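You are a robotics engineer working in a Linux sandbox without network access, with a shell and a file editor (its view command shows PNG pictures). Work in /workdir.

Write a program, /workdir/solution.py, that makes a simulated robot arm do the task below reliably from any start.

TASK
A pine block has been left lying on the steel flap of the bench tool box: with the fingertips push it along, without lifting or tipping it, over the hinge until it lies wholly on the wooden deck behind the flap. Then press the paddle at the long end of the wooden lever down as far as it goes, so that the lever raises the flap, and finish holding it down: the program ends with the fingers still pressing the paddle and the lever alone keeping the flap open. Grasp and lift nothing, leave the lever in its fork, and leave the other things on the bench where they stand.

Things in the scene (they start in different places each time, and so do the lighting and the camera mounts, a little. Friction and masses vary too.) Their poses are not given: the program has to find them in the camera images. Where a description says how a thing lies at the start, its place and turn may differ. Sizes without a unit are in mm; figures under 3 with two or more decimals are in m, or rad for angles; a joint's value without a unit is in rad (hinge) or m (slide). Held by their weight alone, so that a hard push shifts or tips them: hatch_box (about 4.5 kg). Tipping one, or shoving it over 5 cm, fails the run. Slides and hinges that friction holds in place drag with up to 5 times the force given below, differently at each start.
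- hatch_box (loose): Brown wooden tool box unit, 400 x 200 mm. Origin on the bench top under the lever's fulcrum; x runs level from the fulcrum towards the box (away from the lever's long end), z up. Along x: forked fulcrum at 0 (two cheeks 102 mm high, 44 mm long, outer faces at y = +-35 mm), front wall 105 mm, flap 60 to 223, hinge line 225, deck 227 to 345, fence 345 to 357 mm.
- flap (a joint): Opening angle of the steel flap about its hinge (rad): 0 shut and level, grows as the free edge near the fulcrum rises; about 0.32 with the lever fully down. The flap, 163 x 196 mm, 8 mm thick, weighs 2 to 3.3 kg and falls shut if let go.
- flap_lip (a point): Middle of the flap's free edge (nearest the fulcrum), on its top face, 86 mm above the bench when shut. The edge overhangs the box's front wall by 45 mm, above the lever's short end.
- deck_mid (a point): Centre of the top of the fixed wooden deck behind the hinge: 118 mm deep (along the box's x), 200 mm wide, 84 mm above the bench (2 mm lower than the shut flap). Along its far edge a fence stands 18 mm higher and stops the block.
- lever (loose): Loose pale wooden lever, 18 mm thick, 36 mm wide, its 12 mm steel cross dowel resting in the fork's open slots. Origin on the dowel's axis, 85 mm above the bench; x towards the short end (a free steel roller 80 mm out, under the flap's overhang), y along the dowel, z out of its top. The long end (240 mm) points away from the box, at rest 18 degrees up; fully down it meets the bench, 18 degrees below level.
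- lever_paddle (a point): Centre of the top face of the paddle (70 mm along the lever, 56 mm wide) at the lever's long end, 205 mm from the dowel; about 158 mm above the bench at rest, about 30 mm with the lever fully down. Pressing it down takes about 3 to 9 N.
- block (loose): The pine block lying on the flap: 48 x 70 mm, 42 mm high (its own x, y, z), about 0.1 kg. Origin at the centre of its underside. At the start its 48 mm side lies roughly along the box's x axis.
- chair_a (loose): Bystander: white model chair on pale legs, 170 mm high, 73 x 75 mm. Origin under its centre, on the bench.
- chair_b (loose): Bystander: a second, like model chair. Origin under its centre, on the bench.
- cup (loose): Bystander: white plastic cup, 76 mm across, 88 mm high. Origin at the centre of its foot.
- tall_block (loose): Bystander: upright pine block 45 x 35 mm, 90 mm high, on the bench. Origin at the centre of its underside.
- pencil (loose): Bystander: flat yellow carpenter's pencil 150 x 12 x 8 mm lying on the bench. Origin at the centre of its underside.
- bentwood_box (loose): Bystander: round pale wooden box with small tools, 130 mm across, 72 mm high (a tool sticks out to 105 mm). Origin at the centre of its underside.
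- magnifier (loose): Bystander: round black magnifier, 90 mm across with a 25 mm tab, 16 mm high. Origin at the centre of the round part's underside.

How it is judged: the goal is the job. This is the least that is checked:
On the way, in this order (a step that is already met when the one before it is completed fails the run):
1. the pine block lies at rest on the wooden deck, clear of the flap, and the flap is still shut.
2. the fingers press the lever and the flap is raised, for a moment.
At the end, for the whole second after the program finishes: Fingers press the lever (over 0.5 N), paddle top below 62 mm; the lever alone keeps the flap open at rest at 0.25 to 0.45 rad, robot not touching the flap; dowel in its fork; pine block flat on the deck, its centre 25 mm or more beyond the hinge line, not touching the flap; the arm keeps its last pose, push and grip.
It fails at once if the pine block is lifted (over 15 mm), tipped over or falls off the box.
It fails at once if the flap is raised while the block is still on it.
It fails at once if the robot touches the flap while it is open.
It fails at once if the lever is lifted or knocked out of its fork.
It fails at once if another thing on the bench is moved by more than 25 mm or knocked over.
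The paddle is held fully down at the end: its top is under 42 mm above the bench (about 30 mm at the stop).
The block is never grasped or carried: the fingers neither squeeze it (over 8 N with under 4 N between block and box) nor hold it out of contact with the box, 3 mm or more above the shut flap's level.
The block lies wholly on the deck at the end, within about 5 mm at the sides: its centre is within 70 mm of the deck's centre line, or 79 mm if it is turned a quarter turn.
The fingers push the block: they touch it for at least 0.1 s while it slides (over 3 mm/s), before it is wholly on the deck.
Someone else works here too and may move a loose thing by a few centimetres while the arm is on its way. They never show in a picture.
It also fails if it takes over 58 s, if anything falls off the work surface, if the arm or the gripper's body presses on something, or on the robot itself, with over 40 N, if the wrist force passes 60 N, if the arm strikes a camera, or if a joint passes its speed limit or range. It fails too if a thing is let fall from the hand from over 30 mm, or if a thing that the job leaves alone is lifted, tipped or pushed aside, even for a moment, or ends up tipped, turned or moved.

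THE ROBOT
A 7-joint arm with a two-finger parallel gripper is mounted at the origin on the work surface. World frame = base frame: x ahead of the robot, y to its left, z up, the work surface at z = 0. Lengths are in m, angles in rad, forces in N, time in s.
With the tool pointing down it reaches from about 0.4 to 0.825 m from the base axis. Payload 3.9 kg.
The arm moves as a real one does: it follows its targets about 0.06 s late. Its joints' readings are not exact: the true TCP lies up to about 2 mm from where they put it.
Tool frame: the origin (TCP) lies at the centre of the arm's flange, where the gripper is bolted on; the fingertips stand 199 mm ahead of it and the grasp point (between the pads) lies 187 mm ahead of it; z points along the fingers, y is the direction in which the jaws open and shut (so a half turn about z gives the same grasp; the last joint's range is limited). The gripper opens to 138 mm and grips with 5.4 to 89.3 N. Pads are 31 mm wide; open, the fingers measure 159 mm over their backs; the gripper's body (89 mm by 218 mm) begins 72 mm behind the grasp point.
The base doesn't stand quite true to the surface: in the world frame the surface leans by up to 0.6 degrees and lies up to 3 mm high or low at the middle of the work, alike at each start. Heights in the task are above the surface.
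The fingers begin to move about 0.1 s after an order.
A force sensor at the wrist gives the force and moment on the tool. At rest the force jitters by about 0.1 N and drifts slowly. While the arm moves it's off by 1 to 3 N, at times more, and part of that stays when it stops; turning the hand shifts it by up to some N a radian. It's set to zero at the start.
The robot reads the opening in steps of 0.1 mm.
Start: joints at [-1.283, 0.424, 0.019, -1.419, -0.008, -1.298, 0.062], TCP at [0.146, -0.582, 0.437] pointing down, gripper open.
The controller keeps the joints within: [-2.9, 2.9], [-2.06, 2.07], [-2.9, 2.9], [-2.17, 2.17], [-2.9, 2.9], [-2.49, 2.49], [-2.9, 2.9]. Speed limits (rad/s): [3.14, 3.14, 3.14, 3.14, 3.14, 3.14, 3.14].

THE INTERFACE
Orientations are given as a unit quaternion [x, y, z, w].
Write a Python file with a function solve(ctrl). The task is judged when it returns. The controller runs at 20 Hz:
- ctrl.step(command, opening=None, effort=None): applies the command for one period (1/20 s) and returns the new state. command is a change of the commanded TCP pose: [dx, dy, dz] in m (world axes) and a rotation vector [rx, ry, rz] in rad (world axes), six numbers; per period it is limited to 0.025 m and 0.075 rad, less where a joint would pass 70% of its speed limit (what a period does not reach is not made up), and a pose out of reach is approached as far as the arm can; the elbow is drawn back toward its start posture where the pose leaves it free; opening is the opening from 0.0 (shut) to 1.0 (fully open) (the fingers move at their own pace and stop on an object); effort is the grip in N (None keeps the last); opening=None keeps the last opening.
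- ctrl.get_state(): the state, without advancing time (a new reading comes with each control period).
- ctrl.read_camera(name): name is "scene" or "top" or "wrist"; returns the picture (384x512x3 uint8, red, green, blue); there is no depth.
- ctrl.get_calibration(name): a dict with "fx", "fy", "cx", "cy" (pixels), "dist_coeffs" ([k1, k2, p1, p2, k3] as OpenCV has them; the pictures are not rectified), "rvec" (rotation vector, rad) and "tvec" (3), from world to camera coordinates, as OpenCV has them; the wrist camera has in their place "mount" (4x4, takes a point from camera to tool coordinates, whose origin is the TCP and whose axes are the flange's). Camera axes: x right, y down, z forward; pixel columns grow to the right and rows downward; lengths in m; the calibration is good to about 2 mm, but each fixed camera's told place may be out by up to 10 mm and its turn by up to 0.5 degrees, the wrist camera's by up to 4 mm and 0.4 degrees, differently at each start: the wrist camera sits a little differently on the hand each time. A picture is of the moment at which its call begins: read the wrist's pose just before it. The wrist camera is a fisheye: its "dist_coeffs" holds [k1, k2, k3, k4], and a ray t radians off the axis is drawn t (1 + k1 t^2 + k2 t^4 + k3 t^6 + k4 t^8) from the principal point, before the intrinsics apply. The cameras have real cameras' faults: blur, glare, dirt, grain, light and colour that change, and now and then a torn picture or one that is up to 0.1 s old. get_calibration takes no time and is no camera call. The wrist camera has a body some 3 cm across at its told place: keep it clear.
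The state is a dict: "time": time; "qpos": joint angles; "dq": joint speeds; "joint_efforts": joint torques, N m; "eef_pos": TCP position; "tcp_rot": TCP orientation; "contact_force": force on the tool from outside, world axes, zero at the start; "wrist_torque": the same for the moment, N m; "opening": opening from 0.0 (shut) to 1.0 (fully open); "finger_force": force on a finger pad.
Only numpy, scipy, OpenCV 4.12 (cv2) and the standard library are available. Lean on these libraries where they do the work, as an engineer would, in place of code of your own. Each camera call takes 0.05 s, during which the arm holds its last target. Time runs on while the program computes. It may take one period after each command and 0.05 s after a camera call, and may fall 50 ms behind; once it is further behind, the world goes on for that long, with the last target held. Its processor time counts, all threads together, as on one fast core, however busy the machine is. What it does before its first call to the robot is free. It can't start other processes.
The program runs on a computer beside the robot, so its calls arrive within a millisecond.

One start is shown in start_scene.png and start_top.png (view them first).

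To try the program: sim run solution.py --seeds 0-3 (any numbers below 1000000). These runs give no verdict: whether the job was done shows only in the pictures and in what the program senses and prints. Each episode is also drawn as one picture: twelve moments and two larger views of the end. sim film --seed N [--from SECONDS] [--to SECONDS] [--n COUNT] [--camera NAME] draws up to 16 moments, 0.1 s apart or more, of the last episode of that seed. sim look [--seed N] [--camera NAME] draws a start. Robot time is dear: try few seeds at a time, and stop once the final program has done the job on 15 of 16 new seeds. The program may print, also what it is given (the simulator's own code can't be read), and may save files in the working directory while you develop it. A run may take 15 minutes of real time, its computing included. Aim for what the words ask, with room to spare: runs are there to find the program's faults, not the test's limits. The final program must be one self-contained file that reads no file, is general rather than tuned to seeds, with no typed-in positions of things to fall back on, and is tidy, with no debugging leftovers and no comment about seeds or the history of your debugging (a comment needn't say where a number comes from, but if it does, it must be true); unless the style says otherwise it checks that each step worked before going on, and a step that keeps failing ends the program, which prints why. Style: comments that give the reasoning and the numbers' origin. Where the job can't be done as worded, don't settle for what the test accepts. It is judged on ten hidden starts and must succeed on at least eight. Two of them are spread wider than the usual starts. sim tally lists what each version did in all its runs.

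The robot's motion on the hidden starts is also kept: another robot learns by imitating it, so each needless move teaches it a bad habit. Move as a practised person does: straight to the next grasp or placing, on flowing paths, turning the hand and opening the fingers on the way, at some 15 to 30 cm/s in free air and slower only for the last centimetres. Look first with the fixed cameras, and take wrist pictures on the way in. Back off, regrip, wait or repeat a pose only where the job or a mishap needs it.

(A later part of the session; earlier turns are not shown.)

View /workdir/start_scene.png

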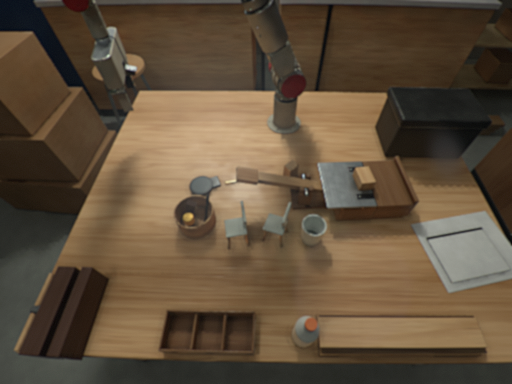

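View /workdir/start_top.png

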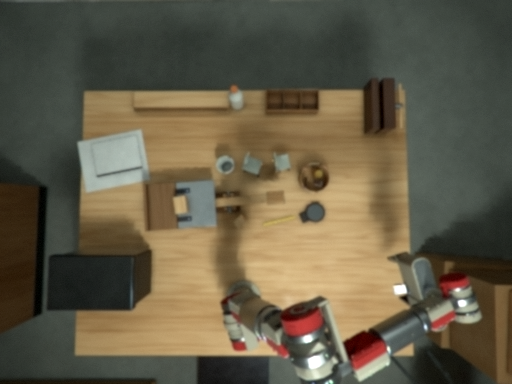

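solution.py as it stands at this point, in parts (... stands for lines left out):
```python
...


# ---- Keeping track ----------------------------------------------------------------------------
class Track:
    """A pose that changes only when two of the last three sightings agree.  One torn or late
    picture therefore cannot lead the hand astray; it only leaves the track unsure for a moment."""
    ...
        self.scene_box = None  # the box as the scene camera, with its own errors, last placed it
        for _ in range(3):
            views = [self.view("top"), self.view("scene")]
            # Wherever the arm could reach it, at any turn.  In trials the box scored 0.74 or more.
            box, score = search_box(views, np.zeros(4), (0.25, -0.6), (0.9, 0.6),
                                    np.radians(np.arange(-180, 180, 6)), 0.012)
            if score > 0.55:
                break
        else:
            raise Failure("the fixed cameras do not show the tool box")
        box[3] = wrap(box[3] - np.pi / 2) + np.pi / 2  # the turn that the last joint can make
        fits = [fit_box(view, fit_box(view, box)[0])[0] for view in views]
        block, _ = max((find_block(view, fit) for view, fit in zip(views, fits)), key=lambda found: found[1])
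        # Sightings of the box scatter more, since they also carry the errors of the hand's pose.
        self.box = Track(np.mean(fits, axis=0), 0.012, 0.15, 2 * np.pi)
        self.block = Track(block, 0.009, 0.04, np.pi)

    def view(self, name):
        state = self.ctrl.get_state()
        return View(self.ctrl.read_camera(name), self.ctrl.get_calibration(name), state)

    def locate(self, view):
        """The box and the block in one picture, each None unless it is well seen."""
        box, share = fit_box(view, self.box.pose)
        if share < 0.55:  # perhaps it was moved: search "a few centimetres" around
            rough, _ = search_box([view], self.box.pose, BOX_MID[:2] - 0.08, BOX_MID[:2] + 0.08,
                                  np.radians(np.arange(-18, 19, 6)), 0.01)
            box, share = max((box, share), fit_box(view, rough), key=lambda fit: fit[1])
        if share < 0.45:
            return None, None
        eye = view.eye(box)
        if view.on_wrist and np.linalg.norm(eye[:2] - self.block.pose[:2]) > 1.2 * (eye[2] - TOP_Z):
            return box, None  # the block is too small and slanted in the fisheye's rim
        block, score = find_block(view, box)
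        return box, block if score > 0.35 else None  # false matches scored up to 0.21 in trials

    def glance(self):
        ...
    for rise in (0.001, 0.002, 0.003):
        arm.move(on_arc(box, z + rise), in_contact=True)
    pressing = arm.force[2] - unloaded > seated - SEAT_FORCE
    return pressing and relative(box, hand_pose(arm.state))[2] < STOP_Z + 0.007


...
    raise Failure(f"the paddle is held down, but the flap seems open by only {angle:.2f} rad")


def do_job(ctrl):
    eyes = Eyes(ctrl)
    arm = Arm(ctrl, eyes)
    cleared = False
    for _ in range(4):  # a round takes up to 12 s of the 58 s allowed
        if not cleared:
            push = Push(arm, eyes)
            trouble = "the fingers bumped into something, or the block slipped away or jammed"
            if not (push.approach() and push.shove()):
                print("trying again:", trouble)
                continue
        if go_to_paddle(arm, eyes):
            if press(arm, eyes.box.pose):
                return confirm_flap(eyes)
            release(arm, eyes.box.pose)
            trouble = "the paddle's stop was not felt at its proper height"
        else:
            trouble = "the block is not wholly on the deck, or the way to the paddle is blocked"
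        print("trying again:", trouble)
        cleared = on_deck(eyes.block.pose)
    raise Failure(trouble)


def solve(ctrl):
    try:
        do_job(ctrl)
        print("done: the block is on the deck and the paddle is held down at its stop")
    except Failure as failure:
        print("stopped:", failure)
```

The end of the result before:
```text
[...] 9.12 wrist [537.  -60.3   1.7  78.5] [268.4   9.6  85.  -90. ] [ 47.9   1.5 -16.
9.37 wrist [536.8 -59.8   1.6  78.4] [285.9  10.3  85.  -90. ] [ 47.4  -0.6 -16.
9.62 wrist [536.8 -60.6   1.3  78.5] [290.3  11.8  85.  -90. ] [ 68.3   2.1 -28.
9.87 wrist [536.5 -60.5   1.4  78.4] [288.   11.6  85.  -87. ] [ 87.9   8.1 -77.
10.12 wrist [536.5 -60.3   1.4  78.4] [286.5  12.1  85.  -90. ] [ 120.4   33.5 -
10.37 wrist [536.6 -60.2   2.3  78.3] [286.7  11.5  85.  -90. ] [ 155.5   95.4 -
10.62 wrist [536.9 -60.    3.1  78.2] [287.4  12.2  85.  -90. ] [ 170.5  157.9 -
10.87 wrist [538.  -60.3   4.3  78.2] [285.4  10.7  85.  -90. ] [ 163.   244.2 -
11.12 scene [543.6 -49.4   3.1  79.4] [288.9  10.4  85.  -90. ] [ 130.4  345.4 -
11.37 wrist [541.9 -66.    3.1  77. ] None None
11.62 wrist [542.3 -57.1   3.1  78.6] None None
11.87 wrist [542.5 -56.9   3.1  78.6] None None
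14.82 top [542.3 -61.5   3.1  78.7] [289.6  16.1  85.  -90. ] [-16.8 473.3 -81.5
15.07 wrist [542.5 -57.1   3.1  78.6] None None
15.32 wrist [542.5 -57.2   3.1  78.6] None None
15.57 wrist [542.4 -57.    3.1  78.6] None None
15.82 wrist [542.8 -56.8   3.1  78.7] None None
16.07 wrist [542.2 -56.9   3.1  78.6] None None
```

```bash
cd /workdir; python3 - <<'E'
s=open('dev/p2.py').read()
def sub(a,b,new):
    global s
    i=s.index(a); j=s.index(b,i) if b else len(s); s=s[:i]+new+s[j:]
def rep(a,b):
    global s
    assert a in s,a; s=s.replace(a,b)
sub("            if score > 0.55:","    def view(",'''            box[3] = wrap(box[3] - np.pi / 2) + np.pi / 2  # the turn that the last joint can make
            fits, shares = zip(*(fit_box(view, fit_box(view, box)[0]) for view in views))
            if score > 0.55 and max(shares) > FAIR_BOX_FIT:
                break
        else:
            raise Failure("the fixed cameras do not show the tool box")
        # Sightings of the box scatter more than the block's on it: they carry the camera's errors.
        self.box = Track(np.average(fits, axis=0, weights=np.square(shares)), 0.012, 0.15, 2 * np.pi)
        blocks = [find_block(view, fit) for view, fit in zip(views, fits)]
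        self.block = Track(max(blocks, key=lambda found: found[1])[0], 0.009, 0.04, np.pi)
        for block, score in blocks:
            if score > FAIR_BLOCK_SCORE:
                self.block.add(block)

''')
rep("if share < 0.45:","if share < FAIR_BOX_FIT:")
rep("block if score > 0.35 else None  # false matches scored up to 0.21 in trials","block if score > FAIR_BLOCK_SCORE else None")
rep("class Track:",'''FAIR_BOX_FIT = 0.45      # clear views fit 0.8 of the outline and more
FAIR_BLOCK_SCORE = 0.35  # clear views score 0.6 and more, wood grain and glare about 0.2


class Track:''')
rep("Wherever the arm could reach it, at any turn.  In trials the box scored 0.74 or more.","Search wherever the arm could reach it, at any turn.  The box scores about 0.8.")
rep("< STOP_Z + 0.007","< STOP_Z + 0.009  # the task's 42 mm")
sub("def do_job","def solve",'''def do_job(ctrl):
    eyes = Eyes(ctrl)
    arm = Arm(ctrl, eyes)
    cleared, on_paddle, trouble = False, False, None
    for _ in range(4):  # a round takes up to 12 s of the 58 s allowed
        if trouble:
            print("trying again:", trouble)
        if on_paddle:
            release(arm, eyes.box.pose)
            on_paddle = False
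        if not cleared:
            push = Push(arm, eyes)
            if not (push.approach() and push.shove()):
                trouble = "the fingers bumped into something, or the block slipped away or jammed"
                continue
        on_paddle = go_to_paddle(arm, eyes)
        cleared = on_deck(eyes.block.pose)
        if not on_paddle:
            trouble = "the way to the paddle is blocked" if cleared else "the block is not on the deck"
        elif not press(arm, eyes.box.pose):
            trouble = "the paddle's stop was not felt at its proper height"
        else:
            confirm_flap(eyes)
            return
    raise Failure(trouble)


''')
open('dev/p2.py','w').write(s)
E
cat dev/p1.py dev/p2.py > solution.py; cat solution.py | sed -n 1,330p; awk 'length>112{print FILENAME": "FNR": "length}' solution.py
```

```bash
cd /workdir; sed -n '331,$p' solution.py
```

```text
"""Push the pine block off the tool box's flap, then hold the lever down so the flap stays open.

The fixed cameras find the box and the block to a centimetre or two.  The wrist camera follows
both all the way in, which sharpens that to millimetres and notices if someone has moved them.
Lengths are in m.  A pose is an array (x, y, z, yaw); the box's is in the world, the block's is in
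the box's frame, and the hand's is that of the point between the fingertips, pointing down.
"""
from collections import deque
from itertools import cycle

import cv2
import numpy as np
from scipy.interpolate import BSpline
from scipy.spatial.transform import Rotation

cv2.setNumThreads(1)  # all threads' time is charged, and the images are too small to gain by more

# ---- Sizes from the task description, in the box's frame --------------------------------------
FLAP_FRONT, FLAP_BACK, FLAP_HALF, FLAP_Z, FLAP_THICK = 0.060, 0.223, 0.098, 0.086, 0.008
HINGE_X, FLAP_OPEN = 0.225, 0.32
DECK_FRONT, DECK_BACK, DECK_HALF, DECK_Z = 0.227, 0.345, 0.100, 0.084
FENCE_BACK, FENCE_Z = 0.357, 0.102
FORK_HALF_LENGTH, FORK_Z = 0.022, 0.102
DOWEL_Z, LEVER_SWING = 0.085, np.radians(18)
BLOCK_HALF, BLOCK_HEIGHT = np.array([0.024, 0.035]), 0.042
TOP_Z = (FLAP_Z + DECK_Z) / 2
BOX_MID = np.array([(FLAP_FRONT + FENCE_BACK) / 2, 0.0, 0.0])
DECK_MID_X = (DECK_FRONT + DECK_BACK) / 2

# ---- The robot, from its description ----------------------------------------------------------
PERIOD, ARM_LAG = 0.05, 0.06
MAX_STEP, MAX_TURN = 0.024, 0.072  # just inside the controller's 0.025 m and 0.075 rad a period
TIP_REACH, FULL_OPENING, PAD_HALF = 0.199, 0.138, 0.0155
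FINGER_THICK = (0.159 - FULL_OPENING) / 2


class Failure(Exception):
    """A step could not be done; the message says why."""


# ---- Geometry ---------------------------------------------------------------------------------
def wrap(angle, period=2 * np.pi):
    return (angle + period / 2) % period - period / 2


def heading(yaw):
    return np.array([np.cos(yaw), np.sin(yaw)])


def matrix(pose):
    c, s = heading(pose[3])
    return np.array([[c, -s, 0, pose[0]], [s, c, 0, pose[1]], [0, 0, 1, pose[2]], [0, 0, 0, 1]])


def apply(transform, points):
    return np.asarray(points) @ transform[:3, :3].T + transform[:3, 3]


def compose(frame, pose):
    """`pose`, given in `frame`, in the coordinates that `frame` itself is given in."""
    return np.append(apply(matrix(frame), pose[:3]), frame[3] + pose[3])


def relative(frame, pose):
    """`pose` as seen from `frame`: the inverse of compose."""
    return np.append(apply(np.linalg.inv(matrix(frame)), pose[:3]), pose[3] - frame[3])


def cuboid(xs, ys, zs):
    return np.array([(x, y, z) for x in xs for y in ys for z in zs])


def block_corners(block):
    return apply(matrix(block), cuboid(*np.outer(BLOCK_HALF, (-1, 1)), (0, BLOCK_HEIGHT)))


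# ---- Pictures ---------------------------------------------------------------------------------
class View:
    """One picture with its camera's pose, reduced to colour channels that ignore the lighting.

    Log ratios of colours cancel exposure and shadow.  `grey` is high on steel and low on any wood.
    `pale` is high on pine and on the bench and low on the brown deck; its weights are such that a
    white sheen on wood barely shifts it.  Pixels that show the robot's own hand are NaN.
    """

    def __init__(self, image, calib, state):
        self.K = np.array([[calib["fx"], 0, calib["cx"]], [0, calib["fy"], calib["cy"]], [0, 0, 1]])
        self.dist = np.asarray(calib["dist_coeffs"], float)
        self.on_wrist = "mount" in calib
        transform = np.eye(4)
        if self.on_wrist:
            transform[:3, :3] = Rotation.from_quat(state["tcp_rot"]).as_matrix()
            transform[:3, 3] = state["eef_pos"]
            self.from_world = np.linalg.inv(transform @ calib["mount"])
        else:
            transform[:3, :3] = Rotation.from_rotvec(np.ravel(calib["rvec"])).as_matrix()
            transform[:3, 3] = np.ravel(calib["tvec"])
            self.from_world = transform
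        self.centre = np.linalg.inv(self.from_world)[:3, 3]

        smooth = cv2.GaussianBlur(image.astype(np.float32), (5, 5), 0.8)
        floor = 2 + 0.08 * image[::8, ::8].mean()  # keeps the grain of dark pixels out of the log
        self.colour = cv2.transform(cv2.log(smooth + np.float32(floor)),
                                    np.float32([[-1, 0.6, 0.4],      # grey
                                                [-0.6, 1.02, -0.4],  # pale
                                                [0, 1, 0]]))         # brightness
        if self.on_wrist:
            self.colour[self._hand_mask(transform, state["opening"] * FULL_OPENING)] = np.nan

    def _hand_mask(self, tool, gap):
        # In wrist pictures the gripper's body fills the rows from about 240 down, and the lens
        # goes dark about 250 pixels from the centre.
        mask = np.ones(self.colour.shape[:2], np.uint8)
        cv2.circle(mask, (round(self.K[0, 2]), round(self.K[1, 2])), 240, 0, -1)
        mask[232:] = 1
        slack = 0.004  # the error of the camera's told place
        for side in (-1, 1):
            finger = cuboid((-PAD_HALF - slack, PAD_HALF + slack),
                            side * (gap / 2 + np.array([-slack, FINGER_THICK + slack])),
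                            (TIP_REACH - 0.08, TIP_REACH))
            outline = cv2.convexHull(np.rint(self.project(apply(tool, finger))).astype(np.int32))
            cv2.fillConvexPoly(mask, outline, 1)
        return mask > 0

    def project(self, points):
        local = apply(self.from_world, points).reshape(-1, 1, 3)
        if self.on_wrist:
            rays = local[..., :2] / np.maximum(local[..., 2:], 1e-3)
            pixels = cv2.fisheye.distortPoints(rays, self.K, self.dist)
        else:
            pixels = cv2.projectPoints(local, np.zeros(3), np.zeros(3), self.K, self.dist)[0]
        return pixels.reshape(*np.shape(points)[:-1], 2).astype(np.float32)

    def _remap(self, columns, rows):
        return cv2.remap(self.colour, columns, rows, cv2.INTER_LINEAR, borderValue=(np.nan,) * 3)

    def sample(self, points):
        """The channels at a grid (rows x columns x 3) of world points."""
        return self._remap(self.project(points), None)

    def plan(self, frame, low, high, cell):
        """The plane of the box's top seen from straight above, from corner `low` to `high` of
        `frame`.  Columns run along the frame's x, rows along its y."""
        to_camera = self.from_world @ matrix(frame)
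        homography = np.column_stack([to_camera[:3, :2] * cell, apply(to_camera, [*low, TOP_Z])])
        size = tuple(np.rint(np.subtract(high, low) / cell).astype(int) + 1)
        lens = cv2.fisheye if self.on_wrist else cv2
        return self._remap(*lens.initUndistortRectifyMap(
            self.K, self.dist, np.linalg.inv(homography), np.eye(3), size, cv2.CV_32FC1))

    def eye(self, frame):
        """Where the camera is in `frame`."""
        return apply(np.linalg.inv(matrix(frame)), self.centre)


GREY, PALE, BRIGHT = range(3)
# Typical steps, measured in the pictures: from wood to steel in grey, from deck to pine in pale.
CONTRAST = np.array([0.35, 0.08])


def usual_colour(patch):
    """Median of each channel over the visible pixels, or NaN if there are none."""
    pixels = patch.reshape(-1, 3)
    pixels = pixels[np.isfinite(pixels[:, 0])]
    return np.median(pixels, axis=0) if len(pixels) else np.full(3, np.nan)


# ---- Finding the box --------------------------------------------------------------------------
FLAP_GRID = np.mgrid[0.08:0.21:0.02, -0.08:0.09:0.02, 0:1].reshape(3, -1).T  # points well inside
DECK_GRID = np.mgrid[0.245:0.33:0.02, -0.08:0.09:0.02, 0:1].reshape(3, -1).T


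def box_outline(eye):
    """Points every 8 mm along the box's colour edges as seen from `eye`, in the box's frame.

    Returns the points, the level direction in which the colour rises at each, and its channel.
    """
    def flap_edge_z(side_face_shows):
        return FLAP_Z - FLAP_THICK * side_face_shows

    front_z = flap_edge_z(eye[0] < FLAP_FRONT)
    edges = [((FLAP_BACK, -FLAP_HALF, FLAP_Z), (FLAP_BACK, FLAP_HALF, FLAP_Z), (-1, 0, 0), GREY),
             ((FENCE_BACK, -DECK_HALF, FENCE_Z), (FENCE_BACK, DECK_HALF, FENCE_Z), (1, 0, 0), PALE),
             ((FLAP_FRONT, -FLAP_HALF, front_z), (FLAP_FRONT, FLAP_HALF, front_z), (1, 0, 0), GREY)]
    for side in (-1, 1):
        outside = side * eye[1] > DECK_HALF
        y, z = side * FLAP_HALF, flap_edge_z(outside)
        edges.append(((FLAP_FRONT, y, z), (FLAP_BACK, y, z), (0, -side, 0), GREY))
        if not outside:  # from outside, the deck's edge has only the brown wall behind it
            y = side * DECK_HALF
            edges.append(((DECK_FRONT, y, DECK_Z), (DECK_BACK, y, DECK_Z), (0, side, 0), PALE))
    rows = []
    for start, end, rise, channel in edges:
        count = round(np.linalg.norm(np.subtract(end, start)) / 0.008)
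        points = np.linspace(start, end, count + 1)[1:-1]
        rows.append(np.hstack([points, np.tile([*rise, channel], (len(points), 1))]))
    rows = np.vstack(rows)
    return rows[:, :3], rows[:, 3:6], rows[:, 6].astype(int)


def box_evidence(plan):
    """Per channel (grey, pale): its slopes along x and y and its level above the bench's, each
    squashed to +-1 so that one glaring edge cannot outvote the others."""
    plan = cv2.GaussianBlur(plan, (5, 5), 0.9)
    level = (plan - usual_colour(plan[::4, ::4]))[..., :2] / CONTRAST.astype(np.float32)
    layers = []
    for channel in (GREY, PALE):
        values = np.ascontiguousarray(level[..., channel])
        slope = np.dstack([cv2.Sobel(values, -1, 1, 0), cv2.Sobel(values, -1, 0, 1)]) / 8
        slope /= np.sqrt((slope ** 2).sum(axis=2, keepdims=True) + 0.12 ** 2)
        layers += [slope[..., 0], slope[..., 1], np.tanh(2 * values)]
    return np.nan_to_num(np.dstack(layers))


def search_box(views, frame, low, high, yaws, cell):
    """The best box pose with its middle between `low` and `high` of `frame`, and its score (<= 1).

    Correlates the plan views with the box's outline, its grey flap and its brown deck.
    """
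    half = int(0.19 / cell) + 1  # the box's top is 0.18 from its middle to a corner
    low, high = np.subtract(low, half * cell), np.add(high, half * cell)
    evidence = np.mean([box_evidence(view.plan(frame, low, high, cell)) for view in views], axis=0)
    points, rise, channel = box_outline(BOX_MID)
    best = (-np.inf, None)
    for yaw in yaws:
        turn = matrix([0, 0, 0, yaw])

        def cells(box_points):
            return tuple(np.rint(apply(turn, box_points - BOX_MID)[:, 1::-1].T / cell).astype(int) + half)

        template = np.zeros((2 * half + 1, 2 * half + 1, 6), np.float32)
        for axis, part in enumerate(apply(turn, rise).T[:2]):
            np.add.at(template, (*cells(points), 3 * channel + axis), 0.6 * part / len(points))
        template[(*cells(FLAP_GRID), 3 * GREY + 2)] = 0.15 / len(FLAP_GRID)
        template[(*cells(DECK_GRID), 3 * PALE + 2)] = -0.25 / len(DECK_GRID)
        scores = sum(cv2.matchTemplate(evidence[..., i:i + 3], template[..., i:i + 3], cv2.TM_CCORR)
                     for i in (0, 3))
        _, score, _, where = cv2.minMaxLoc(scores)
        if score > best[0]:
            origin = low + (np.array(where) + half) * cell - apply(turn, BOX_MID)[:2]
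            best = (score, compose(frame, np.array([*origin, 0, yaw])))
    return best[1], best[0]


def find_edges(view, frame, points, rise, channel, reach):
    """How far along `rise` from each point its channel climbs most steeply, a weight (0..1) that
    is zero where there is no edge, and whether the point is in sight."""
    offsets = np.arange(-reach, reach + 1e-6, 0.0015)
    colours = view.sample(apply(matrix(frame), points[:, None] + offsets[:, None] * rise[:, None]))
    # The shade at the fence's foot would make a second edge: nothing counts as browner than the deck.
    deck = usual_colour(view.sample(apply(matrix(frame), DECK_GRID[None] + [0, 0, DECK_Z])))
    colours[..., PALE] = np.maximum(colours[..., PALE], np.nan_to_num(deck[PALE], nan=-np.inf))
    profile = colours[np.arange(len(points)), :, channel] / CONTRAST[channel, None]
    climb = np.nan_to_num(profile[:, 4:] - profile[:, :-4])
    peak, offsets = climb.max(axis=1), offsets[2:-2]
    near_peak = np.abs(offsets - offsets[climb.argmax(axis=1), None]) < 0.005
    crest = np.maximum(climb - 0.6 * peak[:, None], 0) * near_peak + 1e-9
    in_sight = np.isfinite(profile[:, np.abs(np.arange(profile.shape[1]) * 0.0015 - reach) < 0.008]).all(axis=1)
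    weight = np.clip(4 * peak - 0.4, 0, 1) * in_sight  # full from 0.35 of a typical step
    return (crest * offsets).sum(axis=1) / crest.sum(axis=1), weight, in_sight


def fit_box(view, box):
    """Refine a box pose on its edges.  Returns the pose and the share of the edges in sight that
    fit it, counted along and across the box and taken for the worse of the two."""
    # Only a close view from above tells the box's height (by its apparent size).
    close = view.on_wrist and np.linalg.norm((view.eye(box) - BOX_MID)[:2]) < 0.22
    prior = np.diag([0.02, 0.02, 0.5 if close else 1e3, 1e-4])  # keeps unseen directions in place
    for reach in (0.024, 0.012):
        eye = view.eye(box)
        points, rise, channel = box_outline(eye)
        shift, weight, in_sight = find_edges(view, box, points, rise, channel, reach)
        # How each edge would seem to shift for a change of x, y, z and yaw.  Raising the box moves
        # its edges away from the spot below the camera.
        spread = ((points - eye) * rise).sum(axis=1) / (eye[2] - points[:, 2])
        swing = points[:, 0] * rise[:, 1] - points[:, 1] * rise[:, 0]
        jacobian = np.column_stack([rise[:, :2], spread, swing])
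        error = np.zeros(len(points))
        for scale in (0.008, 0.004, 0.002, 0.002, 0.002):  # reweighted least squares
            weighted = jacobian.T * (weight / (1 + (error / scale) ** 2) ** 2)
            change = np.linalg.solve(weighted @ jacobian + prior, weighted @ shift)
            error = shift - jacobian @ change
        box = compose(box, change)
    fits, across = (weight > 0.2) & (np.abs(error) < 0.005), rise[:, 0] != 0
    return box, min(fits[group].sum() / max(in_sight[group].sum(), 25) for group in (across, ~across))


# ---- Finding the block ------------------------------------------------------------------------
BLOCK_LOW, BLOCK_HIGH, BLOCK_CELL = np.array([0.0, -0.17]), np.array([0.44, 0.17]), 0.0025


def block_evidence(view, box):
    """A plan of the box's top in three layers.

    The first is +1 where the top has pine's colour, -1 where the flap's or the deck's, 0 where it
    is hidden or off the box; the bench has nearly pine's colour and serves as a sample.  The other
    two are the cosine and sine of twice the direction of any edge, whichever way its colours step.
    """
    plan = view.plan(box, BLOCK_LOW, BLOCK_HIGH, BLOCK_CELL)
    x, y = np.meshgrid(*(BLOCK_LOW[i] + BLOCK_CELL * np.arange(plan.shape[1 - i]) for i in (0, 1)))
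    eye = view.eye(box)
    fence_end = eye[0] + (FENCE_BACK - eye[0]) * (eye[2] - TOP_Z) / (eye[2] - FENCE_Z)
    inside = np.abs(y) < FLAP_HALF - 0.003
    far_side = y * eye[1] <= 0  # on the near side the box's wall may hide the bench
    bench = usual_colour(plan[far_side & (np.abs(y) > DECK_HALF + 0.02) & (x < DECK_MID_X)][::5])
    pine = np.zeros(x.shape, np.float32)
    for area, channel, sign in ((inside & (x > FLAP_FRONT + 0.003) & (x < FLAP_BACK - 0.002), GREY, -1),
                                (inside & (x > DECK_FRONT + 0.002) & (x < fence_end - 0.003), PALE, 1)):
        ground = usual_colour(plan[area][::5])[channel]
        step = sign * np.fmax(sign * (bench[channel] - ground), 0.5 * CONTRAST[channel])
        pine[area] = np.clip(4 * ((plan[area][:, channel] - ground) / step - 0.45), -1, 1)

    smooth = cv2.GaussianBlur(plan / np.float32([0.35, 0.15, 0.5]), (5, 5), 1.0)  # in typical steps
    along, across = cv2.Sobel(smooth, -1, 1, 0) / 8, cv2.Sobel(smooth, -1, 0, 1) / 8
    xx, yy, xy = (cv2.transform(product, np.ones((1, 3))) for product in (along ** 2, across ** 2, along * across))
    strength = xx + yy + 0.1 ** 2
    return np.nan_to_num(np.dstack([pine, (xx - yy) / strength, 2 * xy / strength]))


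def block_template(corners, half, side_weight):
    """The block in block_evidence's three layers, from its corners on the plan (in cells from the
    template's middle).  The layers are scaled so that a perfect top face scores 1."""
    def fill(layer, points, value):
        cv2.fillConvexPoly(layer, cv2.convexHull(np.rint(16 * (points + half)).astype(np.int32)), value, shift=4)

    area = np.zeros((2 * half + 1, 2 * half + 1), np.float32)
    top = corners[[1, 3, 7, 5]]
    fill(area, corners, side_weight)
    fill(area, top, 1.0)
    edges = np.zeros((*area.shape, 2), np.float32)
solution.py: 315: 115
solution.py: 324: 113
solution.py: 335: 124
solution.py: 717: 115
```

```text
    for start, end in zip(top, np.roll(top, 1, axis=0)):
        normal = np.arctan2(*(end - start)[::-1]) + np.pi / 2
        ends = np.rint(16 * (np.array([start, end]) + half)).astype(int)
        cv2.line(edges, *ends.tolist(), heading(2 * normal).tolist(), shift=4)
    return np.dstack([0.5 * area / (area == 1).sum(), 0.5 * edges / np.linalg.norm(edges, axis=2).sum()]).astype(np.float32)


def find_block(view, box):
    """The block's pose on the box, and how well it matches (<= 1).

    Its top face decides: the shaded sides can be as brown as the deck, so they count for less.
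    On the plan, the top face is enlarged by `zoom` about the spot below the camera.
    """
    evidence, eye = block_evidence(view, box), view.eye(box)
    zoom = (eye[2] - TOP_Z) / (eye[2] - TOP_Z - BLOCK_HEIGHT)

    def match(image, origin, cell, block, turns, half, side_weight):
        best = (None, -np.inf)
        for yaw in block[3] + np.radians(turns):
            corners = block_corners([*block[:3], yaw])[:, :2]
            corners[1::2] = eye[:2] + zoom * (corners[1::2] - eye[:2])
            template = block_template((corners - corners[1::2].mean(axis=0)) / cell, half, side_weight)
            _, score, _, where = cv2.minMaxLoc(cv2.matchTemplate(image, template, cv2.TM_CCORR))
            if score > best[1]:
                top = origin + cell * (np.array(where) + half)
                best = (np.array([*(eye[:2] + (top - eye[:2]) / zoom), TOP_Z, yaw]), score)
        return best

    # The top face alone over the whole box at half resolution, then the whole block close by.
    half = int(zoom * np.linalg.norm(BLOCK_HALF) / BLOCK_CELL) + 2
    block, _ = match(cv2.pyrDown(evidence), BLOCK_LOW, 2 * BLOCK_CELL, np.array([*eye[:2], TOP_Z, 0]),
                     np.arange(-90, 90, 12), half // 2 + 1, 0.0)
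    half, reach = half + 6, 4
    corner = np.rint((eye[:2] + zoom * (block[:2] - eye[:2]) - BLOCK_LOW) / BLOCK_CELL) - half - reach
    window = cv2.warpAffine(evidence, np.column_stack([np.eye(2), -corner]), (2 * (half + reach) + 1,) * 2)
    return match(window, BLOCK_LOW + BLOCK_CELL * corner, BLOCK_CELL, block, np.arange(-9, 10, 3), half, 0.3)


def flap_angle(view, box):
    """The opening angle at which the flap's two side edges best match a picture."""
    angles = np.arange(0, 0.55, 0.02)
    angle, radius, side = np.meshgrid(angles, np.linspace(0.06, 0.155, 12), (-1, 1), indexing="ij")
    grey = []
    for y in (FLAP_HALF - 0.006, FLAP_HALF + 0.006):  # just inside and just outside the edge
        points = np.stack([HINGE_X - radius * np.cos(angle), side * y,
                           FLAP_Z - FLAP_THICK / 2 + radius * np.sin(angle)], axis=-1)
        grey.append(view.sample(apply(matrix(box), points.reshape(len(angles), -1, 3)))[..., GREY])
    return angles[np.nan_to_num(grey[0] - grey[1]).sum(axis=1).argmax()]


# ---- Keeping track ----------------------------------------------------------------------------
FAIR_BOX_FIT = 0.45      # clear views fit 0.8 of the outline and more
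FAIR_BLOCK_SCORE = 0.35  # clear views score 0.6 and more, wood grain and glare about 0.2


class Track:
    """A pose that changes only when two of the last three sightings agree.  One torn or late
    picture therefore cannot lead the hand astray; it only leaves the track unsure for a moment."""

    def __init__(self, pose, tolerance, radius, symmetry):
        """`radius` converts a turn into the shift of the thing's rim; `symmetry` is the turn after
        which it looks the same."""
        self.tolerance, self.scale, self.symmetry = tolerance, np.array([1, 1, 0, radius]), symmetry
        self.restart(pose)

    def restart(self, guess):
        self.pose, self.sure = guess, False
        self.sightings = deque(maxlen=3)

    def add(self, pose):
        pose = np.append(pose[:3], self.pose[3] + wrap(pose[3] - self.pose[3], self.symmetry))
        self.sightings.append(pose)
        agreeing = [other for other in self.sightings
                    if np.linalg.norm((other - pose) * self.scale) < self.tolerance]
        self.sure = len(agreeing) >= 2
        if self.sure:
            self.pose = np.median(agreeing, axis=0)


class Eyes:
    """Where the box (in the world) and the block (on the box) are."""

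    def __init__(self, ctrl):
        self.ctrl = ctrl
        self.fixed_cameras = cycle(("scene", "top"))
        self.scene_box = None  # the box as the scene camera, with its own errors, last placed it
        for _ in range(3):
            views = [self.view("top"), self.view("scene")]
            # Search wherever the arm could reach it, at any turn.  The box scores about 0.8.
            box, score = search_box(views, np.zeros(4), (0.25, -0.6), (0.9, 0.6),
                                    np.radians(np.arange(-180, 180, 6)), 0.012)
            box[3] = wrap(box[3] - np.pi / 2) + np.pi / 2  # the turn that the last joint can make
            fits, shares = zip(*(fit_box(view, fit_box(view, box)[0]) for view in views))
            if score > 0.55 and max(shares) > FAIR_BOX_FIT:
                break
        else:
            raise Failure("the fixed cameras do not show the tool box")
        # Sightings of the box scatter more than the block's on it: they carry the camera's errors.
        self.box = Track(np.average(fits, axis=0, weights=np.square(shares)), 0.012, 0.15, 2 * np.pi)
        blocks = [find_block(view, fit) for view, fit in zip(views, fits)]
        self.block = Track(max(blocks, key=lambda found: found[1])[0], 0.009, 0.04, np.pi)
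        for block, score in blocks:
            if score > FAIR_BLOCK_SCORE:
                self.block.add(block)

    def view(self, name):
        state = self.ctrl.get_state()
        return View(self.ctrl.read_camera(name), self.ctrl.get_calibration(name), state)

    def locate(self, view):
        """The box and the block in one picture, each None unless it is well seen."""
        box, share = fit_box(view, self.box.pose)
        if share < 0.55:  # perhaps it was moved: search "a few centimetres" around
            rough, _ = search_box([view], self.box.pose, BOX_MID[:2] - 0.08, BOX_MID[:2] + 0.08,
                                  np.radians(np.arange(-18, 19, 6)), 0.01)
            box, share = max((box, share), fit_box(view, rough), key=lambda fit: fit[1])
        if share < FAIR_BOX_FIT:
            return None, None
        eye = view.eye(box)
        if view.on_wrist and np.linalg.norm(eye[:2] - self.block.pose[:2]) > 1.2 * (eye[2] - TOP_Z):
            return box, None  # the block is too small and slanted in the fisheye's rim
        block, score = find_block(view, box)
        return box, block if score > FAIR_BLOCK_SCORE else None

    def glance(self):
        """Update both tracks from a wrist picture.  Returns the block as seen from the hand."""
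        hand = hand_pose(self.ctrl.get_state())
        box, block = self.locate(self.view("wrist"))
        if box is not None:
            self.box.add(box)
        if block is None:
            return None
        self.block.add(block)
        return relative(hand, compose(box, block))

    def oversee(self):
        """Update the block's track from a fixed camera, whose errors cancel in the box's frame."""
        name = next(self.fixed_cameras)
        box, block = self.locate(self.view(name))
        if name == "scene":
            self.scene_box = box
        if block is not None:
            self.block.add(block)


def on_deck(block):
    """Whether the block lies wholly on the deck; the 5 mm are for the error of the sighting."""
    corners = block_corners(block)
    return corners[:, 0].min() > DECK_FRONT + 0.005 and np.abs(corners[:, 1]).max() < DECK_HALF + 0.005


# ---- Moving -----------------------------------------------------------------------------------
# The base joint was measured to ring at 1.35 Hz, which throws the hand 14 mm off per m/s^2:
# hence the gentle braking and cornering.
CRUISE, ACCELERATION, BRAKING, CORNERING = 0.28, 0.5, 0.3, 0.45
PICTURE_INTERVAL = 0.25
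TURN_RATE = MAX_TURN / (1.5 * PERIOD)  # the steps next to a picture are one and a half times as long
CRUISE_Z = 0.215   # fingertips 45 mm above the chairs and the raised end of the lever
BUMP_FORCE = 15.0  # twice the sensor's worst error seen in motion, well below the 40 N allowed


def hand_pose(state):
    rotation = Rotation.from_quat(state["tcp_rot"]).as_matrix()
    return np.append(state["eef_pos"] + TIP_REACH * rotation[:, 2], np.arctan2(rotation[1, 0], rotation[0, 0]))


def speed_profile(path, end_speed):
    """Distance along a sampled path, and the highest speed at each sample from which the hand can
    still brake for the bends, the fast turns and the end that lie ahead."""
    along = np.r_[0, np.cumsum(np.linalg.norm(np.diff(path[:, :3], axis=0), axis=1) + 1e-7)]
    slope = np.gradient(path, along, axis=0)
    bend = np.linalg.norm(np.gradient(slope[:, :3], along, axis=0), axis=1)
    limit = np.minimum(np.sqrt(CORNERING / (bend + 1e-6)), TURN_RATE / (np.abs(slope[:, 3]) + 1e-6))
    limit = np.clip(limit, 0.02, CRUISE)
    limit[-1] = end_speed
    budget = np.minimum.accumulate((limit ** 2 + 2 * BRAKING * along)[::-1])[::-1]
    return along, np.sqrt(budget - 2 * BRAKING * along)


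class Arm:
    """Leads the downward hand along a stream of poses, with wrist pictures in between."""

    def __init__(self, ctrl, eyes):
        self.ctrl, self.eyes = ctrl, eyes
        self.state = ctrl.get_state()
        self.pose = hand_pose(self.state)  # where the hand has been sent
        self.expected = self.pose.copy()   # where it should be by now, given its lag
        self.last_picture, self.just_looked = -np.inf, False
        self.speed = 0.0

    @property
    def time(self):
        return self.state["time"]

    @property
    def force(self):
        return np.asarray(self.state["contact_force"])

    def picture_due(self):
        """Whether to take a picture after the coming step (the two take a period each)."""
        return self.time - self.last_picture > PICTURE_INTERVAL - 2.5 * PERIOD

    def stride(self, look):
        """The time that the next step must cover.  The target stands still during a picture, so
        the steps before and after it make up half a period each and the motion stays even."""
        return PERIOD * (1 + 0.5 * bool(look) + 0.5 * self.just_looked)

    def move(self, pose, opening=None, look=None, in_contact=False):
        """One step to `pose`, then the call `look` (one picture), whose result is returned."""
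        change = pose - self.pose
        change /= max(1, np.linalg.norm(change[:3]) / MAX_STEP, abs(change[3]) / MAX_TURN)
        step = np.array([*change[:3], 0, 0, change[3]])
        if not in_contact:  # where the trim would mistake the load for an error
            step += self._trim()
        self.ctrl.step(step, opening=opening)
        self.pose = self.pose + change
        seen = look() if look else None
        before, self.state = self.time, self.ctrl.get_state()
        periods = (self.time - before) / PERIOD
        self.expected += (self.pose - self.expected) * (1 - (ARM_LAG / (ARM_LAG + PERIOD)) ** periods)
        self.just_looked = bool(look)
        if look:
            self.last_picture = self.time
        return seen

    def _trim(self):
        """The controller takes only changes and drops what it does not reach, so a small share of
        the difference between the expected and the measured pose is added to each step: smaller
        still in the level, where more would feed the ringing."""
        offset = self.expected[:3] + [0, 0, TIP_REACH] - self.state["eef_pos"]
        down = Rotation.from_euler("xz", [np.pi, self.expected[3]])
        tilt = (down * Rotation.from_quat(self.state["tcp_rot"]).inv()).as_rotvec()
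        return np.concatenate([[0.03, 0.03, 0.06] * offset, 0.06 * tilt])

    def travel(self, route, opening, end_speed, gate_z, ready, camera, give_up=lambda: False):
        """Follow a B-spline from here through the control poses that `route()` returns.

        The route is asked anew at each step, so the path bends smoothly when the things turn out
        to lie elsewhere.  `camera()` says which picture to take when one is due, if any.  The hand
        comes down below `gate_z` only once `ready()`.  Returns False if it bumped into something
        or braked to a halt because of `give_up()`.
        """
        start, eased = self.pose, np.array(route())
        controls = eased.copy()
        knots = np.r_[0, 0, 0, np.linspace(0, 1, len(controls) - 1), 1, 1, 1]
        grid = np.linspace(0, 1, 300)
        progress, waited, unloaded = 0.0, 0.0, self.force
        while progress < 1:
            wanted = np.array(route())
            # Ease the path over to the new one, at up to 0.12 m/s and 0.6 rad/s, with no jump in speed.
            most = PERIOD * np.array([0.12, 0.12, 0.12, 0.6])
            eased += np.clip(0.35 * (wanted - eased), -most, most)
            controls += 0.35 * (eased - controls)
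            spline = BSpline(knots, np.vstack([start, controls]), 3)
            path = spline(grid)
            along, allowed = speed_profile(path, end_speed)
            done = np.interp(progress, grid, along)
            look = camera() if self.picture_due() else None
            stride = self.stride(look)
            if give_up():
                self.speed = max(self.speed - ACCELERATION * stride, 0.0)
                if self.speed == 0:
                    return False
            else:
                self.speed = min(self.speed + ACCELERATION * stride,
                                 np.interp(done + self.speed * stride / 2, along, allowed))
            to_gate = along[np.flatnonzero(path[:, 2] > self.eyes.box.pose[2] + gate_z)[-1]] - done
            settled = np.linalg.norm((wanted - controls)[-1] * [1, 1, 1, 0.05]) < 0.008
            if to_gate > -0.002 and not (settled and ready()):
                to_gate = max(to_gate, 0)
                self.speed = min(self.speed, np.sqrt(2 * ACCELERATION * to_gate), to_gate / stride)
                waited += stride * (to_gate < 0.002)
                if waited > 4:
                    raise Failure("the cameras give no steady sight of the box and the block")
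            progress = np.interp(done + self.speed * stride, along, grid)
            self.move(spline(progress), opening, look)
            if np.linalg.norm(self.force - unloaded) > BUMP_FORCE:
                self.speed = 0.0
                return False
        return True


def lift_off(hand):
    """Control poses that draw the fingers back from whatever they touch and start them upwards."""
    back = np.array([*heading(hand[3]), 0, 0]) * -0.012
    return [hand + back + [0, 0, 0.008, 0], hand + 2 * back + [0, 0, 0.06, 0]]


# ---- Pushing the block ------------------------------------------------------------------------
# The fingers push with their narrow edges, 18 mm apart: two contacts that fit on the block's 48 mm
# face with 15 mm to spare each way and hold its turn.  The wrist camera then faces the block.
PUSH_OPENING = 0.018 / FULL_OPENING
HALF_SPAN = 0.009 + FINGER_THICK
# Pushed 16 mm up, the block tips only at a friction of 24 / 16 = 1.5; the gripper's body, 84 mm
# above the fingertips, then clears the 170 mm chairs.
PUSH_Z = FLAP_Z + 0.016
STAND_OFF = 0.012    # over twice the error of the block's place relative to the fingers
PUSH_SPEED = 0.10    # at a friction of 0.3 the block would coast under 2 mm from this speed
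# Steering the block takes a force off its centre by (its 23 mm mean radius)^2 / TURN_RADIUS = 10 mm,
# which the fingers' 19 mm half span provides.
TURN_RADIUS = 0.055
LANE = 0.030         # the block is brought this near the deck's centre line, leaving 28 mm at any turn


def wanted_heading(y):
    return np.clip(np.arctan2(np.clip(y, -LANE, LANE) - y, 0.04), -0.45, 0.45)


def push_height(hand):
    """PUSH_Z, raised by 8 mm while the fingers' rear edge is near the fork, which is just as high."""
    rear = hand[0] - PAD_HALF * np.cos(hand[3]) - HALF_SPAN * abs(np.sin(hand[3]))
    return np.interp(rear - FORK_HALF_LENGTH, [0.015, 0.030], [FORK_Z + 0.008, PUSH_Z])


class Push:
    """One go at the block: square up to its rear face, then steer it on to the deck."""

    def __init__(self, arm, eyes):
        self.arm, self.eyes = arm, eyes
        self.direction = None  # of the push at its start, in the box's frame
        self.depth = None      # from the hand's centre to the block's while they touch

    def start_pose(self):
        """In the box's frame, behind the face that looks most nearly the way the block must go."""
        block = self.eyes.block.pose
        # A block near the hinge has little room to be steered, so it must set out the right way.
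        # Farther back a straighter start keeps the fingers over the box and away from the chairs.
        slant = np.interp(block[0], (0.14, 0.22), (0.1, 0.4))
        aim = np.clip(wanted_heading(block[1]), -slant, slant)
        if self.direction is not None:  # lean towards the face already chosen, so as not to dither
            aim += np.clip(self.direction - aim, -0.15, 0.15)
        self.direction = aim + wrap(block[3] - aim, np.pi / 2)
        self.depth = PAD_HALF + BLOCK_HALF[round((self.direction - block[3]) / (np.pi / 2)) % 2]
        hand = np.array([*(block[:2] - (self.depth + STAND_OFF) * heading(self.direction)), 0, self.direction])
        hand[2] = push_height(hand)
        return hand

    def approach(self):
        arm, eyes = self.arm, self.eyes
        here = arm.pose

        def distance(pose):
            return np.linalg.norm((relative(eyes.box.pose, pose)[:3] - BOX_MID)[:2])

        from_afar = distance(here) > 0.5

        def route():
            goal = self.start_pose()
            behind = np.array([*heading(goal[3]), 0, 0]) * -0.010
            # From afar the hand glides in along the lever, where the chairs are not.
            above = [goal[0] - 0.13, goal[1] / 2] if from_afar else (goal + 3 * behind)[:2]
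            last = [compose(eyes.box.pose, pose) for pose in (
                np.array([*above, CRUISE_Z + 0.01, goal[3]]),
                goal + 3 * behind + [0, 0, 0.07, 0], goal + behind + [0, 0, 0.006, 0], goal)]
            if not from_afar:
                return lift_off(here) + last
            # Swing round the base instead of cutting the corner, where the arm would be cramped,
            # and turn the hand evenly all the way.
            ends = np.array([here, last[0]])
            radius, bearing = np.hypot(*ends[:, :2].T), np.arctan2(ends[:, 1], ends[:, 0])
            turn = last[0][3] - here[3]
            last[0][3] -= 0.12 * turn
            return [np.array([*(np.interp(share, (0, 1), radius) * heading(np.interp(share, (0, 1), bearing))),
                              CRUISE_Z + 0.02, here[3] + 0.88 * share * turn]) for share in (0.33, 0.67)] + last

        return arm.travel(route, PUSH_OPENING, 0.04, FLAP_Z + BLOCK_HEIGHT + 0.02,
                          ready=lambda: eyes.box.sure and eyes.block.sure,
                          camera=lambda: eyes.glance if distance(arm.pose) < 0.42 else None)

    def shove(self):
        """Push the block's centre to the deck's.  Returns False if it slips away or jams."""
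        arm, eyes, box = self.arm, self.eyes, self.eyes.box.pose
        hand = relative(box, arm.pose)
        # Meet the block gently, the more so the less of it is left on the flap.
        overlap = FLAP_BACK - block_corners(eyes.block.pose)[:, 0].min()
        gentle = np.clip(overlap / 0.4, 0.015, 0.04)
        turn_in_hand = eyes.block.pose[3] - hand[3]
        slips, travelled, unloaded = deque([0.0, 0.0], maxlen=3), 0.0, arm.force
        while True:
            slip = np.median(slips)  # how far the block sits to the side of the fingers' middle
            centre = hand[:2] + self.depth * heading(hand[3])
            left = DECK_MID_X - centre[0]
            if left < 0.001 or abs(slip) > HALF_SPAN or np.linalg.norm(arm.force - unloaded) > BUMP_FORCE:
                break
            look = eyes.glance if arm.picture_due() else None
            stride = arm.stride(look)
            bend = np.clip((wanted_heading(centre[1] + slip) - hand[3]) / 0.025, -1 / TURN_RADIUS, 1 / TURN_RADIUS)
            bend *= np.clip((travelled - STAND_OFF) / 0.006, 0, 1)  # steer only once in touch
            arm.speed = min(gentle if travelled < STAND_OFF + 0.008 else PUSH_SPEED,
                            arm.speed + BRAKING * stride, np.sqrt(1.5 * BRAKING * left),
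                            TURN_RATE / (abs(bend) + 1e-6))
            advance = arm.speed * stride
            # Turn about the block's centre, so that it moves straight ahead of the fingers; if it
            # has slid to one side, edge over after it, by an angle well inside the friction cone.
            centre += advance * heading(hand[3] + np.clip(slip / 0.06, -0.15, 0.15))
            hand[3] += advance * bend
            hand[:2] = centre - self.depth * heading(hand[3])
            hand[2] = push_height(hand)
            travelled += advance
            seen = arm.move(compose(box, hand), look=look)
            if seen is not None:
                slips.append(seen[1])
        arm.speed = 0.0
        # The sightings so far are of a block on the move: start afresh from where it ought to be.
        eyes.block.restart(compose(hand, np.array([self.depth, slip, TOP_Z - hand[2], turn_in_hand])))
        return left < 0.001


# ---- Pressing the lever -----------------------------------------------------------------------
PRESS_RADIUS = 0.200  # near the paddle's centre (205 mm), leaving 19 mm and more to either end
PADDLE_RISE = 0.010   # paddle's top above the dowel's axis: (158 - 85 - 205 sin 18) / cos 18 mm
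PRESS_SPEED, TOUCH_SPEED, CREEP_SPEED = 0.14, 0.07, 0.02
SEAT_FORCE = 6.0      # beyond what the flap needs: twice the force sensor's error
MOST_PRESS = 30.0     # over three times what the paddle should take, half of what the wrist may bear


def press_pose(angle):
    """The hand, in the box's frame, with its shut fingers on the paddle at this lever angle.

    The gripper's 218 mm body lies along the lever: across it, it would come down on the chairs.
    """
    cos, sin = heading(angle)
    return np.array([-PRESS_RADIUS * cos + PADDLE_RISE * sin, 0.0,
                     DOWEL_Z + PRESS_RADIUS * sin + PADDLE_RISE * cos, -np.pi / 2])


TOUCH_Z, STOP_Z = press_pose(LEVER_SWING)[2], press_pose(-LEVER_SWING)[2]
# The paddle's arc, continued 4 degrees (14 mm) past the stop to allow for errors of height.
ARC = np.array([press_pose(a) for a in np.linspace(-LEVER_SWING - np.radians(4), LEVER_SWING, 60)])


def on_arc(box, z):
    """The hand's pose at height `z` of the arc.  Following it, the fingers do not drag the lever."""
    return compose(box, np.array([np.interp(z, ARC[:, 2], ARC[:, 0]), 0.0, z, ARC[0, 3]]))


def go_to_paddle(arm, eyes):
    """Cross to just above the paddle, making sure on the way that the block is on the deck."""
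    here = arm.pose
    goal = press_pose(LEVER_SWING) + [0, 0, 0.008, 0]
    near_pictures = 0

    def route():
        start = relative(eyes.box.pose, here)
        over = [start + share * (goal - start) for share in (0.2, 0.6, 0.97)]
        for pose, turned in zip(over, (0.2, 0.65, 1.0)):
            pose[2:] = CRUISE_Z + 0.005, start[3] + turned * (goal[3] - start[3])
        return lift_off(here) + [compose(eyes.box.pose, pose) for pose in (*over, goal + [0, 0, 0.02, 0], goal)]

    def camera():
        # Past the fork the block is too far for the wrist camera, but the arm no longer hides it
        # from the fixed ones: they take one picture, and every other one while there is doubt.
        nonlocal near_pictures
        near_pictures += relative(eyes.box.pose, arm.pose)[0] < -0.04
        fixed = near_pictures == 1 or (near_pictures % 2 == 1 and not eyes.block.sure)
        return eyes.oversee if fixed else eyes.glance

    return arm.travel(route, 0.0, TOUCH_SPEED, goal[2] + 0.012, camera=camera,
                      ready=lambda: eyes.box.sure and eyes.block.sure and on_deck(eyes.block.pose),
                      give_up=lambda: eyes.block.sure and not on_deck(eyes.block.pose))


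def press(arm, box):
    """Follow the paddle down to its stop and lean on it.  Returns whether the stop was felt at the
    height where it should be."""
    z, creep_z = relative(box, arm.pose)[2], STOP_Z + 0.003
    unloaded, loads = arm.force[2], deque(maxlen=5)
    while z > creep_z:
        z -= PERIOD * min(PRESS_SPEED, np.sqrt(TOUCH_SPEED ** 2 + 2 * BRAKING * max(TOUCH_Z - 0.005 - z, 0)),
                          np.sqrt(CREEP_SPEED ** 2 + 2 * BRAKING * (z - creep_z)))
        arm.move(on_arc(box, z), in_contact=True)
        loads.append(arm.force[2] - unloaded)
        if loads[-1] > MOST_PRESS:
            return False
    # Creep on until the force has stood for two periods SEAT_FORCE above what merely holds the
    # flap up (9 N at most, plus the sensor's error).
    seated = min(np.median(loads), 12.0) + SEAT_FORCE
    while min(loads[-2], loads[-1]) < seated:
        z -= CREEP_SPEED * PERIOD * (loads[-1] < seated)
        if z < ARC[0, 2]:
            return False
        arm.move(on_arc(box, z), in_contact=True)
        loads.append(arm.force[2] - unloaded)
    # The joints' friction still bears part of the push and hands it over within a second, which
    # was measured to end near 28 N.  Raising the target 3 mm takes that off; the fingers stay put.
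    for rise in (0.001, 0.002, 0.003):
        arm.move(on_arc(box, z + rise), in_contact=True)
    pressing = arm.force[2] - unloaded > seated - SEAT_FORCE
    return pressing and relative(box, hand_pose(arm.state))[2] < STOP_Z + 0.009  # the task's 42 mm


def release(arm, box):
    """Let the paddle up gently, so that the flap does not slam."""
    for z in np.arange(relative(box, arm.pose)[2], TOUCH_Z + 0.015, 0.1 * PERIOD):
        arm.move(on_arc(box, z))
    arm.speed = 0.0


def confirm_flap(eyes):
    """Check the opening with the scene camera, if it could place the box before the press."""
    if eyes.scene_box is None:
        return
    for _ in range(3):
        angle = flap_angle(eyes.view("scene"), eyes.scene_box)
        if angle > FLAP_OPEN / 2:
            return
    raise Failure(f"the paddle is held down, but the flap seems open by only {angle:.2f} rad")


def do_job(ctrl):
    eyes = Eyes(ctrl)
    arm = Arm(ctrl, eyes)
    cleared, on_paddle, trouble = False, False, None
    for _ in range(4):  # a round takes up to 12 s of the 58 s allowed
        if trouble:
            print("trying again:", trouble)
        if on_paddle:
            release(arm, eyes.box.pose)
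            on_paddle = False
        if not cleared:
            push = Push(arm, eyes)
            if not (push.approach() and push.shove()):
                trouble = "the fingers bumped into something, or the block slipped away or jammed"
                continue
        on_paddle = go_to_paddle(arm, eyes)
        cleared = on_deck(eyes.block.pose)
        if not on_paddle:
            trouble = "the way to the paddle is blocked" if cleared else "the block is not on the deck"
        elif not press(arm, eyes.box.pose):
            trouble = "the paddle's stop was not felt at its proper height"
        else:
            confirm_flap(eyes)
            return
    raise Failure(trouble)


def solve(ctrl):
    try:
        do_job(ctrl)
        print("done: the block is on the deck and the paddle is held down at its stop")
    except Failure as failure:
        print("stopped:", failure)
```

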